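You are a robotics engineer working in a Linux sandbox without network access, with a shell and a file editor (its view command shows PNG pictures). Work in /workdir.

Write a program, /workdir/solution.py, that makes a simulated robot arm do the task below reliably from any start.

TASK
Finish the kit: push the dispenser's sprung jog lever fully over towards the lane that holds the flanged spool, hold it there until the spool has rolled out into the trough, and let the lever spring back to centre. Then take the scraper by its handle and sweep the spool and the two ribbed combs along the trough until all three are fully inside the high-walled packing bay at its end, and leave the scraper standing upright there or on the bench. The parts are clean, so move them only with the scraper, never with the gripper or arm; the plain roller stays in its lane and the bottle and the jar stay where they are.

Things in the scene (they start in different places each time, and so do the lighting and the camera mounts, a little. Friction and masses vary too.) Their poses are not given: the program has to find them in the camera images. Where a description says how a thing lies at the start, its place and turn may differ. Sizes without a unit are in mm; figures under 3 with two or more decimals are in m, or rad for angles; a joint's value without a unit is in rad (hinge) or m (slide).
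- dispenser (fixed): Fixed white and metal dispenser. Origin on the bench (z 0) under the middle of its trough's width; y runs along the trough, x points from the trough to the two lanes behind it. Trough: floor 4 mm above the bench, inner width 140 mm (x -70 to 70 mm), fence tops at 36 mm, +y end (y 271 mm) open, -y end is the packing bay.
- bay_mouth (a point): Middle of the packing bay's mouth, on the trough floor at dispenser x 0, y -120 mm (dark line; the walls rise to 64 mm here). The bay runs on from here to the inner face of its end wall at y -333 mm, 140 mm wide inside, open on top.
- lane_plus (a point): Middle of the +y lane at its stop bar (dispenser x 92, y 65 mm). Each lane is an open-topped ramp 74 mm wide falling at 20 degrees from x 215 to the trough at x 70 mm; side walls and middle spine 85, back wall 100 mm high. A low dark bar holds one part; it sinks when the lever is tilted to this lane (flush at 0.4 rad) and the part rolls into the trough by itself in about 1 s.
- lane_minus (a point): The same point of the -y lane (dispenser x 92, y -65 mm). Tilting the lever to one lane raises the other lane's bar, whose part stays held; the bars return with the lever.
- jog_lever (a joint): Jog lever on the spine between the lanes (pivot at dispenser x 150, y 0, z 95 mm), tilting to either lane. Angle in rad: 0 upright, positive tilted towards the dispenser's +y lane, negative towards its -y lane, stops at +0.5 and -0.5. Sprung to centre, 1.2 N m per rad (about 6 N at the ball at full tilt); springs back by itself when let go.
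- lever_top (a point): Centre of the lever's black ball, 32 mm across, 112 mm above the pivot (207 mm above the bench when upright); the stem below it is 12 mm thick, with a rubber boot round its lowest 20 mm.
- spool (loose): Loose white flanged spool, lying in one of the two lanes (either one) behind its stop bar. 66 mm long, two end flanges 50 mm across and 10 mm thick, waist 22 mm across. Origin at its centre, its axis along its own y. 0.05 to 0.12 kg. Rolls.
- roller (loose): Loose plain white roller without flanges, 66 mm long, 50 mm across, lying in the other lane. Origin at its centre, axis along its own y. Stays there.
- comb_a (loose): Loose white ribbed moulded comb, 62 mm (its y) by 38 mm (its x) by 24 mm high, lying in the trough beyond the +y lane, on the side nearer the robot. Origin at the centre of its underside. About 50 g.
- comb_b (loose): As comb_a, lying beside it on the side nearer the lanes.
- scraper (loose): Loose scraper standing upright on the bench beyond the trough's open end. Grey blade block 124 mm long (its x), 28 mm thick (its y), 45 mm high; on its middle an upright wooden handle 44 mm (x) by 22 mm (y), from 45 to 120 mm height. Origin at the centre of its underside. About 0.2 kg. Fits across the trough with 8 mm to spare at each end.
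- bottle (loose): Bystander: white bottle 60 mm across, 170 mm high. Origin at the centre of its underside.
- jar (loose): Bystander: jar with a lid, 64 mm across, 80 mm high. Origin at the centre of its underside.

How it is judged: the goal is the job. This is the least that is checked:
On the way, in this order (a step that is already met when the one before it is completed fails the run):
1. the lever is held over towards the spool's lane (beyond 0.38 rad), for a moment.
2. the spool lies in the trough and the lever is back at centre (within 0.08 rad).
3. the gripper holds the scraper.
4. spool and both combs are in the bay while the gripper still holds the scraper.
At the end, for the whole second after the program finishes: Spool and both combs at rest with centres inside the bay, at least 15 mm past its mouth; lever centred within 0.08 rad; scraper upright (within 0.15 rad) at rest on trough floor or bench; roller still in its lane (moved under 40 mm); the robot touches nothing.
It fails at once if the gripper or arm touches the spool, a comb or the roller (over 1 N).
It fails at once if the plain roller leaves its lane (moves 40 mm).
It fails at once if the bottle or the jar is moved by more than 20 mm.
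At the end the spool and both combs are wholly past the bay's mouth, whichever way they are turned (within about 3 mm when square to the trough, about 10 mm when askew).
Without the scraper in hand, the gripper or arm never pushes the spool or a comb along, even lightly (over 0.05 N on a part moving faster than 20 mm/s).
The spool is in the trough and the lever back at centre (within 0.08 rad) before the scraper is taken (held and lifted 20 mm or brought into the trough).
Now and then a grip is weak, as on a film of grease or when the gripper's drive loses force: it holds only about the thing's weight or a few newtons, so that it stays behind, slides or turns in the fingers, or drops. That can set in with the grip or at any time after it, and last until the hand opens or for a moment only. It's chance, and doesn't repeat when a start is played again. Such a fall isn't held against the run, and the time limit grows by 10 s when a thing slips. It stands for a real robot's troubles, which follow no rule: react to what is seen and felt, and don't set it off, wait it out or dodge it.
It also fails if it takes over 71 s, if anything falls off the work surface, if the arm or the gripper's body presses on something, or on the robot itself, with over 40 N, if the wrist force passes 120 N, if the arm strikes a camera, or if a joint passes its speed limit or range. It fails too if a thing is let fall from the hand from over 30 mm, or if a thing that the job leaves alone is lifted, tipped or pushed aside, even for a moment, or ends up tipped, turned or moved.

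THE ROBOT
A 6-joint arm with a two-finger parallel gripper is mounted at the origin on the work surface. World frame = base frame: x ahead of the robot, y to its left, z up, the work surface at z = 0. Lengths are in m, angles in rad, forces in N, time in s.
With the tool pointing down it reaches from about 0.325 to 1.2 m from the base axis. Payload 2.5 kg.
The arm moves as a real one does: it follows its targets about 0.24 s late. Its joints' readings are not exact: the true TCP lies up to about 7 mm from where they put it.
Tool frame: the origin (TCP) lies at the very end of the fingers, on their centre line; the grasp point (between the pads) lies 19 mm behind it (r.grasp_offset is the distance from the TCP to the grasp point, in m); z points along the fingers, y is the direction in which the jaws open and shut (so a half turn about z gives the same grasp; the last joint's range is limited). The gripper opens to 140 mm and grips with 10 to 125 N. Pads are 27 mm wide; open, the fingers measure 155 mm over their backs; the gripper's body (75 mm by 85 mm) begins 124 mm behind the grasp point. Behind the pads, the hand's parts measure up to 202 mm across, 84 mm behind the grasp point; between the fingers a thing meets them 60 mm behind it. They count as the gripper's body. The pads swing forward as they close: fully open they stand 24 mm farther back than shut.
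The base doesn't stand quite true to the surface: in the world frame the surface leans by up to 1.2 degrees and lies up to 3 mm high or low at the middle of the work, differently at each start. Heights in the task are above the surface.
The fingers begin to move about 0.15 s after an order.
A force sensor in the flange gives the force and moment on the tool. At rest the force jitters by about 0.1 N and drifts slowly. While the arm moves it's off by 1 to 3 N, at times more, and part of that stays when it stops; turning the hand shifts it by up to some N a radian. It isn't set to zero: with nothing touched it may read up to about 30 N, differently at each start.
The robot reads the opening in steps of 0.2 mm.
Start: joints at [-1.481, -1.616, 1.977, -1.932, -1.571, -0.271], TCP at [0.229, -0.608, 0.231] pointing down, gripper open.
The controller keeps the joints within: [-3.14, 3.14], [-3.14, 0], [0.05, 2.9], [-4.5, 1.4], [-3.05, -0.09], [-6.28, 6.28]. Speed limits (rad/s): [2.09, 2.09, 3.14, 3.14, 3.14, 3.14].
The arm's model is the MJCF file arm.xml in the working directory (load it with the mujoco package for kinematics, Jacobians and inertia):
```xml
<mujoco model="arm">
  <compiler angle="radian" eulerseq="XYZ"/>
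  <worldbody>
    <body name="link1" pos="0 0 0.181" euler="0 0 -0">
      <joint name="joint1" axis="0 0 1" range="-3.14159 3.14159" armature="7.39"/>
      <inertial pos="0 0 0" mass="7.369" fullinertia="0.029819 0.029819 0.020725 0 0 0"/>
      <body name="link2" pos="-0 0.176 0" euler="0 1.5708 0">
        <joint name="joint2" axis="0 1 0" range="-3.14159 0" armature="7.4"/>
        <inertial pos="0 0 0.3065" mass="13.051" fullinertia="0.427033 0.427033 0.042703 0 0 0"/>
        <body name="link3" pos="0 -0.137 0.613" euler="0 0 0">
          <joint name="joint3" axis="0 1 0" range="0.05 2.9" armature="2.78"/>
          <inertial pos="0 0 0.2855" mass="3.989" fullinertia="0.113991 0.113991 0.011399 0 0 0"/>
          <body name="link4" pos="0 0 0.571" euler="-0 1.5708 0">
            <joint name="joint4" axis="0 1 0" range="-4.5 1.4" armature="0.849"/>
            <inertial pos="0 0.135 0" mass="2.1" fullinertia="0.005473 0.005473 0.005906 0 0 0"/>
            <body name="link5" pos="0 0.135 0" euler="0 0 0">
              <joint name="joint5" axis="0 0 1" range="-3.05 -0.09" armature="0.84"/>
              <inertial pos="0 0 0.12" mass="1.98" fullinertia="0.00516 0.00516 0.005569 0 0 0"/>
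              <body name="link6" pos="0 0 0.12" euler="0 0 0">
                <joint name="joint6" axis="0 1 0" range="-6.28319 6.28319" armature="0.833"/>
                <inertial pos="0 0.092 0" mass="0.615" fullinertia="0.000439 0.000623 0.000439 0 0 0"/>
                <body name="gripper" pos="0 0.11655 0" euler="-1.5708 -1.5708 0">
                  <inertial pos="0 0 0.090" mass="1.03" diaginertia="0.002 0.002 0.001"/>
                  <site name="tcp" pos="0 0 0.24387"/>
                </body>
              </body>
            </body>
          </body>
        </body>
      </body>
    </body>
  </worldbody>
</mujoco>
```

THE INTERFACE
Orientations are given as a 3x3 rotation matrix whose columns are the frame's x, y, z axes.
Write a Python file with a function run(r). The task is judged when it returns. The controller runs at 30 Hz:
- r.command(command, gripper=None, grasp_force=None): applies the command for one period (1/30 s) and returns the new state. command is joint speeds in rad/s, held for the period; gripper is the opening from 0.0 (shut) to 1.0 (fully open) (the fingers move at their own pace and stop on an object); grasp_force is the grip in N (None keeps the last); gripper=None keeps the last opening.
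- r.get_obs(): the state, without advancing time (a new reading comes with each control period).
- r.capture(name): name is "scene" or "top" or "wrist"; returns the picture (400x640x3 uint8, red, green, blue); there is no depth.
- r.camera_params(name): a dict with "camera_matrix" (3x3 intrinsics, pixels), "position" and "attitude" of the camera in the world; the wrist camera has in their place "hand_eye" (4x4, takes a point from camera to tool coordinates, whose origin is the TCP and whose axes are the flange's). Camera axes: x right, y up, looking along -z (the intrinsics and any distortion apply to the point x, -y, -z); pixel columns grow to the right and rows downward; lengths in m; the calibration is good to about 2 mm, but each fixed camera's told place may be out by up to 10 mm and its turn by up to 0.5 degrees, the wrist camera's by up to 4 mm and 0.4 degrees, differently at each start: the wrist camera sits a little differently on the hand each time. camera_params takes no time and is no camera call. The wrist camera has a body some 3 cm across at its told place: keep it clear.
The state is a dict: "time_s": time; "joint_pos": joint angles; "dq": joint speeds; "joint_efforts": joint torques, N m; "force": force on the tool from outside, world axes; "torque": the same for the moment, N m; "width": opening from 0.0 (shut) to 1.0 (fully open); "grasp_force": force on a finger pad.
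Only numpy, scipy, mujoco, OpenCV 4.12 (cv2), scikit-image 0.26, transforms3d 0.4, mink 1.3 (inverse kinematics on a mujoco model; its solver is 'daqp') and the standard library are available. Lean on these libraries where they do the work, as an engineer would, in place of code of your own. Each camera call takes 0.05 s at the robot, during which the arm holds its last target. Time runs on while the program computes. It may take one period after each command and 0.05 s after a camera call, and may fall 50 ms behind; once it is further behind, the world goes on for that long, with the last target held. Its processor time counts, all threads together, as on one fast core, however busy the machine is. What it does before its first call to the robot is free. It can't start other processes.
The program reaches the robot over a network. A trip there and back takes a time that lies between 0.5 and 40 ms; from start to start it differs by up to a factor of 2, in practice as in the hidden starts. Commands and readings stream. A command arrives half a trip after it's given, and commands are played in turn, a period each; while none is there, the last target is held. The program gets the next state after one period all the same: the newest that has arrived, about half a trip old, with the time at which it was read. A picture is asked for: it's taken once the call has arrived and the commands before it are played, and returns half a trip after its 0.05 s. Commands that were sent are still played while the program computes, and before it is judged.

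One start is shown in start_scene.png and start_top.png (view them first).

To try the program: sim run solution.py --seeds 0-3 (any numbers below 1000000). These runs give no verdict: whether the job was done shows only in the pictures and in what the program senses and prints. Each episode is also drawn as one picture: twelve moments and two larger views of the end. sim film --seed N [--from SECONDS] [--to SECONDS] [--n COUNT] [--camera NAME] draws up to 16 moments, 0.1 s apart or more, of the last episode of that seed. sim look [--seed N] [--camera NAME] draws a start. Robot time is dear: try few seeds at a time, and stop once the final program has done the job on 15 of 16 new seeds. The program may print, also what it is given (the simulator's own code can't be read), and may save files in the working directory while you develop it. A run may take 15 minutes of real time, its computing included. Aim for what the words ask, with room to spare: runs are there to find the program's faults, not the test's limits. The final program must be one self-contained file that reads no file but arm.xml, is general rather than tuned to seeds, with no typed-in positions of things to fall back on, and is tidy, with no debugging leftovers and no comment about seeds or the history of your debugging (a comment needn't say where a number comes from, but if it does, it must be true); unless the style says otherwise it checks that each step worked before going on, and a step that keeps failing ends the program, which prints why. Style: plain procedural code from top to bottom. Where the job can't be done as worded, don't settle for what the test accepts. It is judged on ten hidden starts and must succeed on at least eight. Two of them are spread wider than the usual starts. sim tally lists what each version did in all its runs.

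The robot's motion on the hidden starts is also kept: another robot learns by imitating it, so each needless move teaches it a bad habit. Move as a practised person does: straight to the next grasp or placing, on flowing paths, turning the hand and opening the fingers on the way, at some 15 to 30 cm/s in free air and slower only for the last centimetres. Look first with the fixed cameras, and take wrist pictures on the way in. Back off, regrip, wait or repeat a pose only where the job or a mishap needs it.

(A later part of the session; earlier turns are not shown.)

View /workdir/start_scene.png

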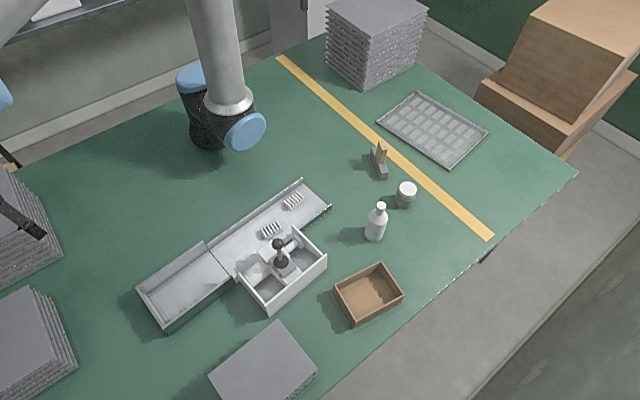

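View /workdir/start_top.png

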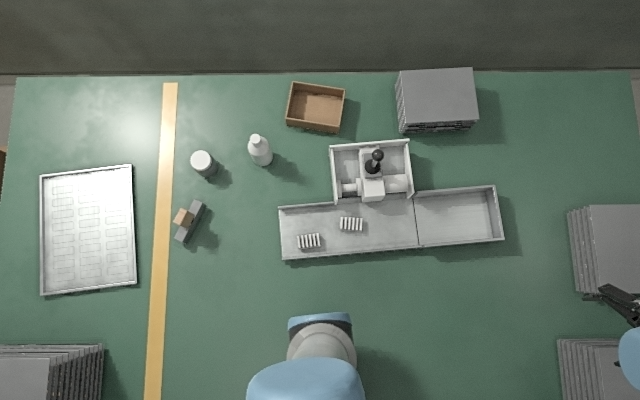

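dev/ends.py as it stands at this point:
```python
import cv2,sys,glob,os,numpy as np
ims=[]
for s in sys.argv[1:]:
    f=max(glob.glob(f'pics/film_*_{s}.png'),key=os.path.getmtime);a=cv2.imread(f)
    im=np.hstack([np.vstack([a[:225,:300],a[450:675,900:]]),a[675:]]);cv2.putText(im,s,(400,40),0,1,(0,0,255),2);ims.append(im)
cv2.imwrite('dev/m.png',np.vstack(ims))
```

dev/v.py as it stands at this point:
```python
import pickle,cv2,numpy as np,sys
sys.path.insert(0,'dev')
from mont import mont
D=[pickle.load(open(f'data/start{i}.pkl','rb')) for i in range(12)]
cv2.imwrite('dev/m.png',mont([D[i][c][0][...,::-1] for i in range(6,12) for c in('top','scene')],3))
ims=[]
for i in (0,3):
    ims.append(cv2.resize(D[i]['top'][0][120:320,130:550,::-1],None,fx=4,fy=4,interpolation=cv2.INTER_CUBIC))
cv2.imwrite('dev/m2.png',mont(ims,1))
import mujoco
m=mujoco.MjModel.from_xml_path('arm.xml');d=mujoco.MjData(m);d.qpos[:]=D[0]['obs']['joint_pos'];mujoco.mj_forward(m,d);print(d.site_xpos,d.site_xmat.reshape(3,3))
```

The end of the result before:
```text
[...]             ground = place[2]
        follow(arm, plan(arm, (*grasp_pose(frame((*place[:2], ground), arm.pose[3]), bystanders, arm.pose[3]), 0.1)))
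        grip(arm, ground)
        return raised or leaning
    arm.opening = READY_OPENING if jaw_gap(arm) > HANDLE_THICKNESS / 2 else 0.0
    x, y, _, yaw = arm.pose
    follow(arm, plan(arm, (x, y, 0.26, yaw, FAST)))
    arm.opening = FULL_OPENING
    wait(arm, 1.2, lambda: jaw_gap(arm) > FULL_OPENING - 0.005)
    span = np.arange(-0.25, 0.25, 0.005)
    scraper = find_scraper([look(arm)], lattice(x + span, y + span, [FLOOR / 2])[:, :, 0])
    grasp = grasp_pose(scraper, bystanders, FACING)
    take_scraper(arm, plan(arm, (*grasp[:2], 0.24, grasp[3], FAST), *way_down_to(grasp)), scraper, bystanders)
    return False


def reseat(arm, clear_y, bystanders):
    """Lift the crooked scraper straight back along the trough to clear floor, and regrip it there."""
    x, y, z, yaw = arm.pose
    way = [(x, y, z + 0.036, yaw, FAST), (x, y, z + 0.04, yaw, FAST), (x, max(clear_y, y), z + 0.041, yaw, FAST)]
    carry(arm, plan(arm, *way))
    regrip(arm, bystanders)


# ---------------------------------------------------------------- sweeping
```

```bash
cd /workdir; grep -v ' look \|lane\|lever\|drawn\|key\|printed\|rows \[' dev/out.txt | tail -18; sim run solution.py --seeds 112-115 | grep -v drawn; python dev/ends.py 112 113 114 115
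```

View /workdir/dev/m.png

```text
      spool [ 0.026 -0.065  0.029  0.   ] 0.44
      way 0.036 0.07 [] 0.0011999837686035896 0
    The scraper slipped; taking it again.
      regrip [-0.     0.171  0.036] [ 0.001  0.172  0.096 -3.142]
      touch True 25.563580654570885 [-8.3 -8.4 -8.8  2.5]
      regrip [0.016 0.173 0.028] [ 0.001  0.173  0.086 -3.142]
      grip [  0.      1.162 -63.714] [ 0.561 10.765]
      regrip [0.016 0.276 0.072] [ 0.016  0.277  0.133 -3.142]
      touch True 28.182488969232978 [-7.6 -7.2 -6.1 21.6]
      regrip [ 0.004  0.278 -0.   ] [ 0.015  0.278  0.092 -3.142]
      grip [  0.      1.084 -64.647] [-0.189 -0.398]
      spool [ 0.042 -0.064  0.029  0.   ] 0.49
      touch True 33.37791933151001 [-8.5 -8.7 -8.8 -0.7]
      ribs 0.016189666
      touch True -2.911372864184858 [-8.7 -8.5 -9.2 13.7]
      standing 0.8170212765957446
    Done: the spool and both combs are in the bay, and the scraper stands at its mouth.
1 run
seed 112: ran (19.61 s, 0.9 s of it while the program computed)
  peaks (forces smoothed over 0.04 s; joint_speed as a share of its limit): {'wrist_N': 30.82, 'joint_speed': 0.57}
  printed:
    Done: the spool and both combs are in the bay, and the scraper stands at its mouth.
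seed 113: ran (26.22 s, 0.77 s of it while the program computed)
  peaks (forces smoothed over 0.04 s; joint_speed as a share of its limit): {'wrist_N': 23.94, 'joint_speed': 0.44}
  printed:
    Done: the spool and both combs are in the bay, and the scraper stands at its mouth.
seed 114: ran (25.12 s, 0.97 s of it while the program computed)
  peaks (forces smoothed over 0.04 s; joint_speed as a share of its limit): {'wrist_N': 32.06, 'joint_speed': 0.46}
  printed:
    Done: the spool and both combs are in the bay, and the scraper stands at its mouth.
seed 115: ran (27.99 s, 0.87 s of it while the program computed)
  peaks (forces smoothed over 0.04 s; joint_speed as a share of its limit): {'wrist_N': 26.65, 'joint_speed': 0.43}
  printed:
    Done: the spool and both combs are in the bay, and the scraper stands at its mouth.
4 run
```

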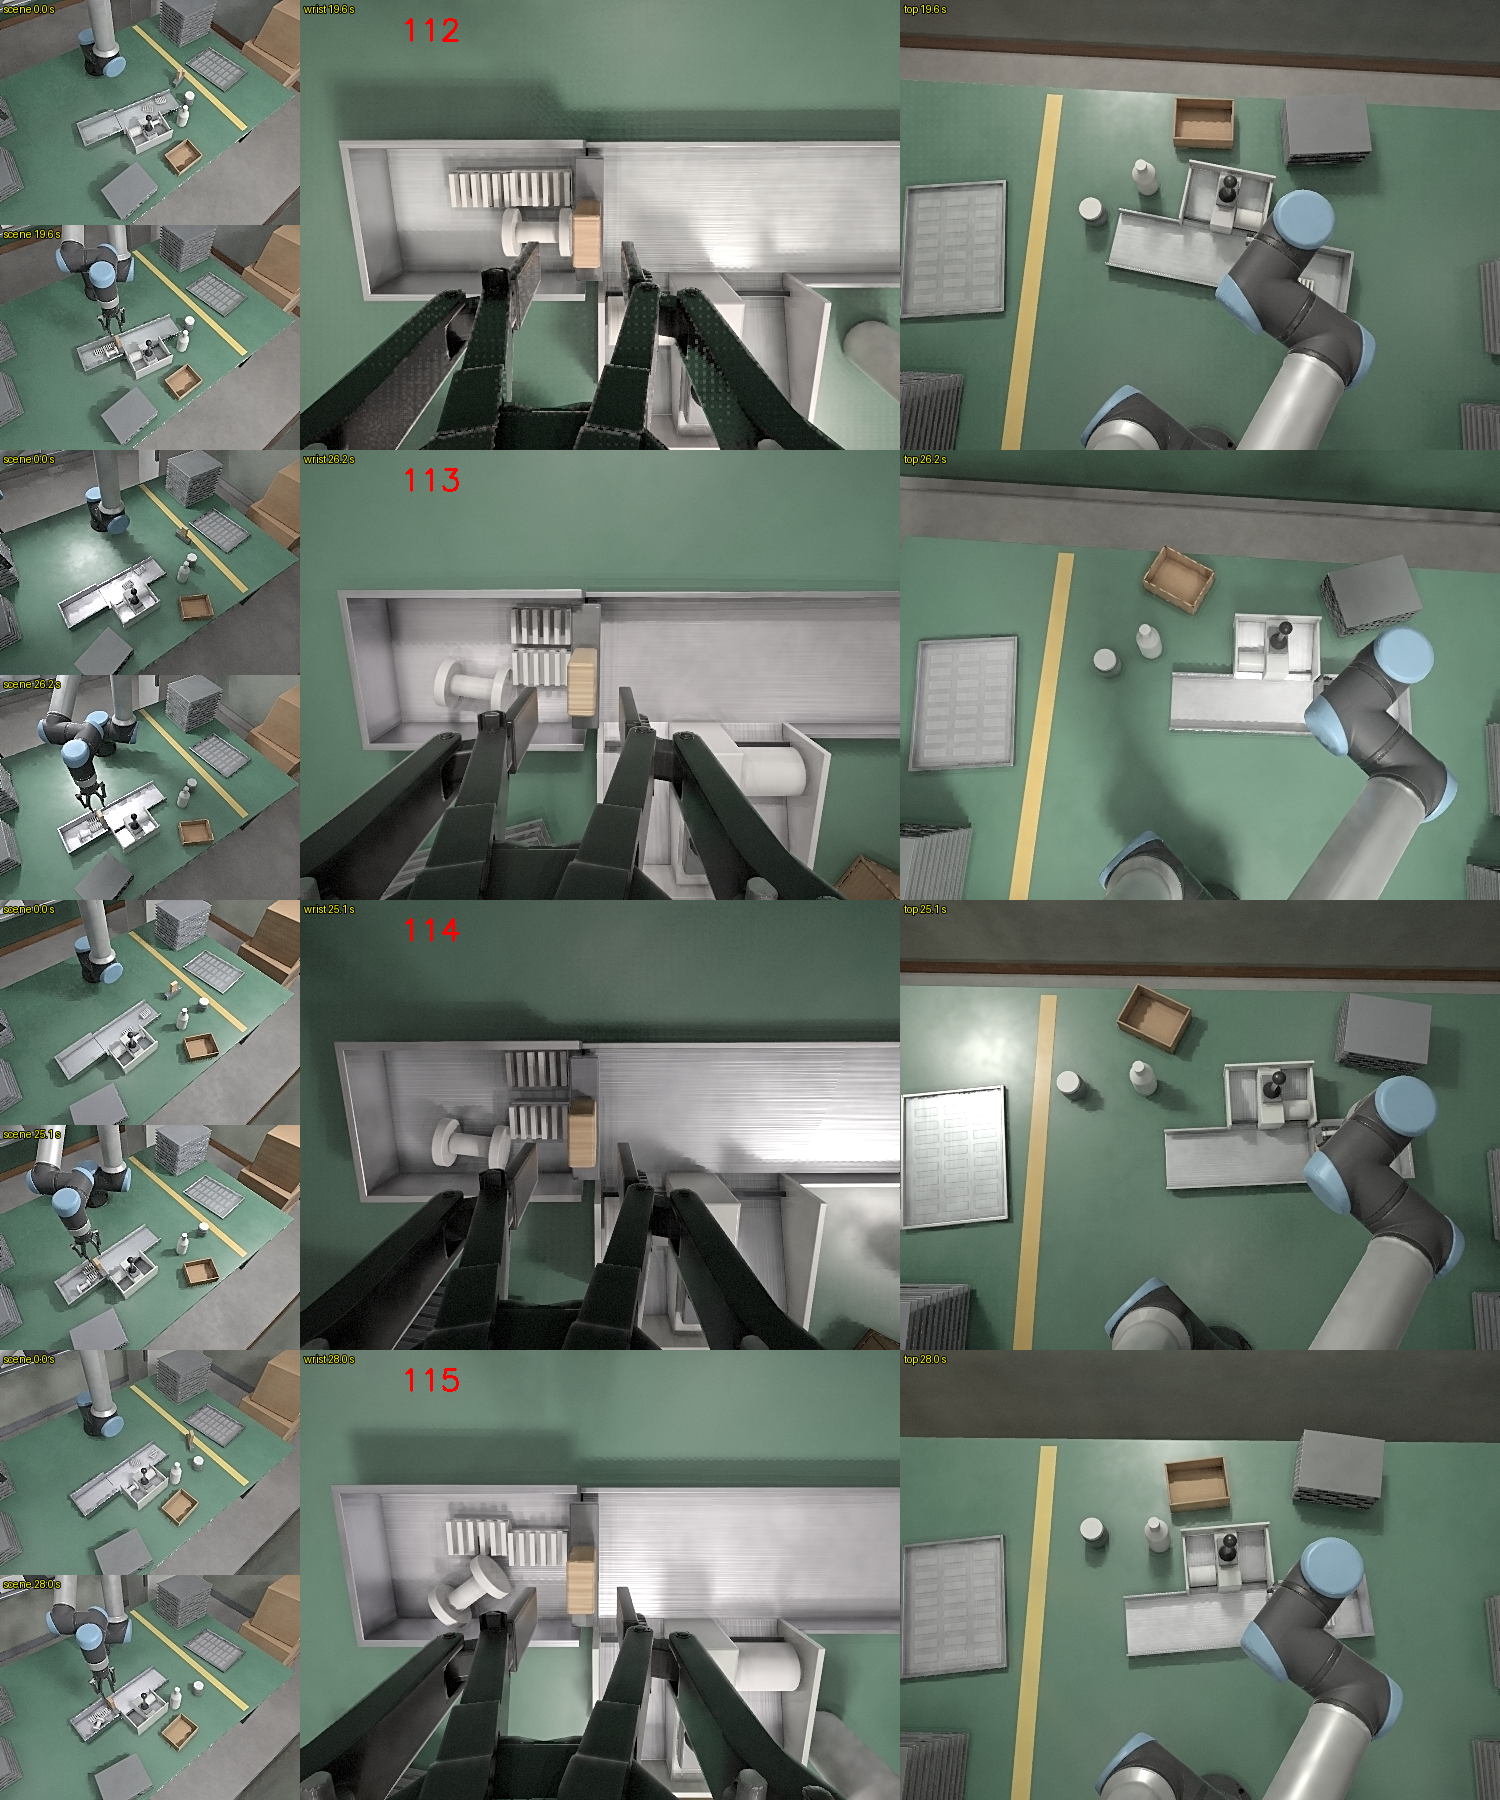

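```bash
cd /workdir; sim film --seed 115 --from 24.9 --to 27.99 --n 12 --camera wrist | tee /tmp/o; cp $(awk '{print $2}' /tmp/o) dev/m.png; sim film --seed 115 --from 27.9 --to 29 --n 4 --camera wrist
```

View /workdir/dev/m.png

```text
picture: /workdir/pics/part_8_115.png
picture: /workdir/pics/part_9_115.png
```

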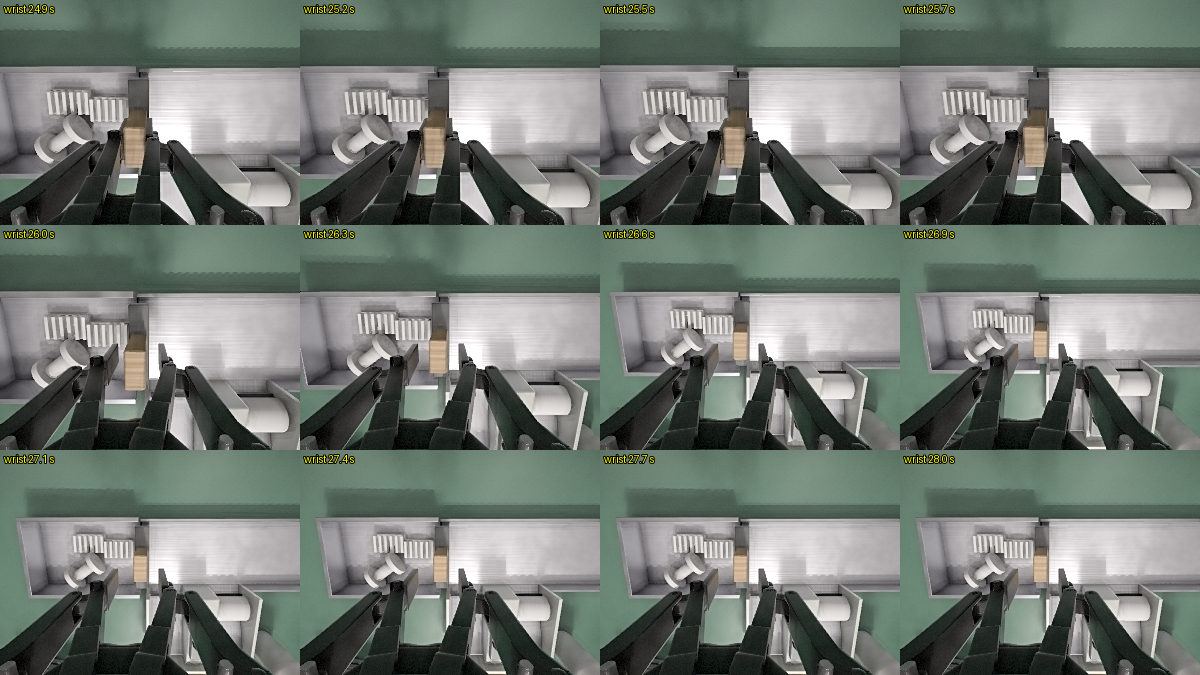

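```bash
cd /workdir; cat > dev/rest.py <<'EOF'
import subprocess,sys,cv2,numpy as np
ims=[]
for a in sys.argv[1:]:
    s,t=a.split(':');t=float(t)
    f=subprocess.run(f'sim film --seed {s} --from {t-.95} --to {t} --n 2 --camera wrist',shell=True,capture_output=True,text=True).stdout.split()[-1]
    im=cv2.imread(f);w=im.shape[1]//2;A,B=[cv2.cvtColor(x,cv2.COLOR_BGR2GRAY)[130:300,30:300].astype(np.float32) for x in(im[:,:w],im[:,w:])]
    m=np.ones(A.shape,np.uint8);m[105:,110:]=0
    _,M=cv2.findTransformECC(B,A,np.eye(2,3,dtype=np.float32),cv2.MOTION_AFFINE,(3,100,1e-6),m,5)
    A=cv2.warpAffine(A,M,A.shape[::-1],flags=cv2.INTER_LINEAR+cv2.WARP_INVERSE_MAP)
    o=np.dstack([A,A,B]).astype(np.uint8);cv2.putText(o,s,(5,14),0,.5,(0,255,255));ims.append(o)
ims+=[ims[0]*0]*(-len(ims)%4)
cv2.imwrite('dev/m2.png',cv2.resize(np.vstack([np.hstack(ims[i:i+4]) for i in range(0,len(ims),4)]),None,fx=1.4,fy=1.4))
EOF
python dev/rest.py 100:22.41 101:18.85 102:21.96 103:21.66 104:28.27 105:20.37 106:26.53 107:18.74 108:39.43 109:18.84 110:28.45 111:28.85 112:19.61 113:26.22 114:25.12 115:27.99
```

View /workdir/dev/m2.png

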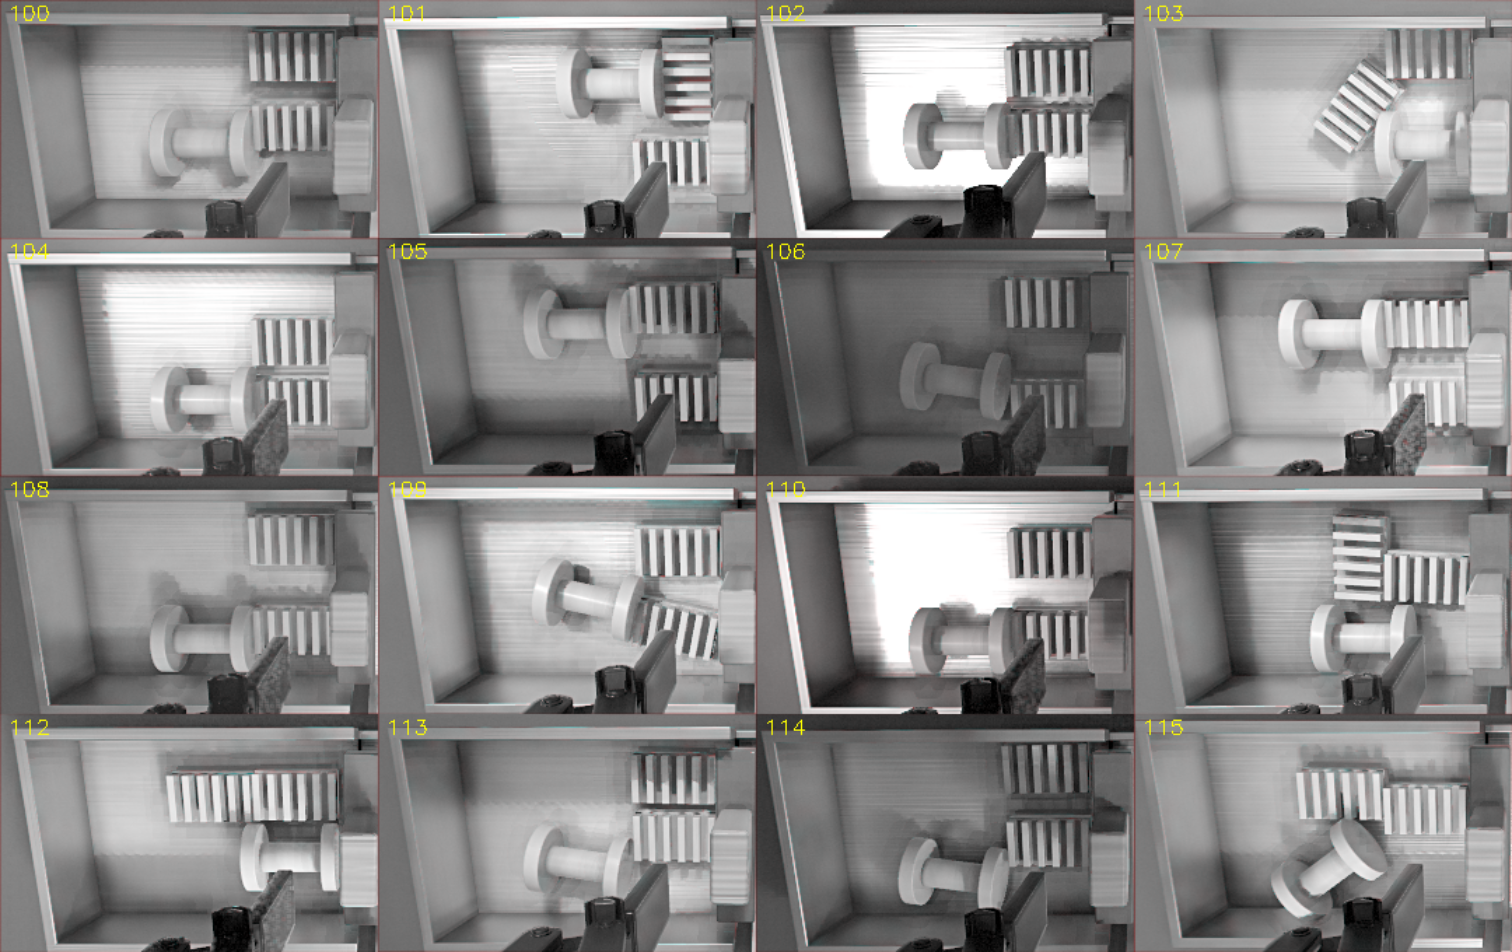

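```bash
cd /workdir; sim run solution.py --seeds 116-119 | grep -v drawn; python dev/ends.py 116 117 118 119
```

View /workdir/dev/m.png

```text
seed 116: ran (19.67 s, 1.34 s of it while the program computed)
  peaks (forces smoothed over 0.04 s; joint_speed as a share of its limit): {'wrist_N': 29.23, 'joint_speed': 0.51}
  printed:
    Done: the spool and both combs are in the bay, and the scraper stands at its mouth.
seed 117: ran (28.2 s, 1.08 s of it while the program computed)
  peaks (forces smoothed over 0.04 s; joint_speed as a share of its limit): {'wrist_N': 24.29, 'joint_speed': 0.46}
  printed:
    Done: the spool and both combs are in the bay, and the scraper stands at its mouth.
seed 118: ran (19.93 s, 0.78 s of it while the program computed)
  peaks (forces smoothed over 0.04 s; joint_speed as a share of its limit): {'wrist_N': 31.3, 'joint_speed': 0.53}
  printed:
    Done: the spool and both combs are in the bay, and the scraper stands at its mouth.
seed 119: ran (17.61 s, 0.99 s of it while the program computed)
  peaks (forces smoothed over 0.04 s; joint_speed as a share of its limit): {'wrist_N': 26.9, 'joint_speed': 0.49}
  printed:
    Done: the spool and both combs are in the bay, and the scraper stands at its mouth.
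4 run
```

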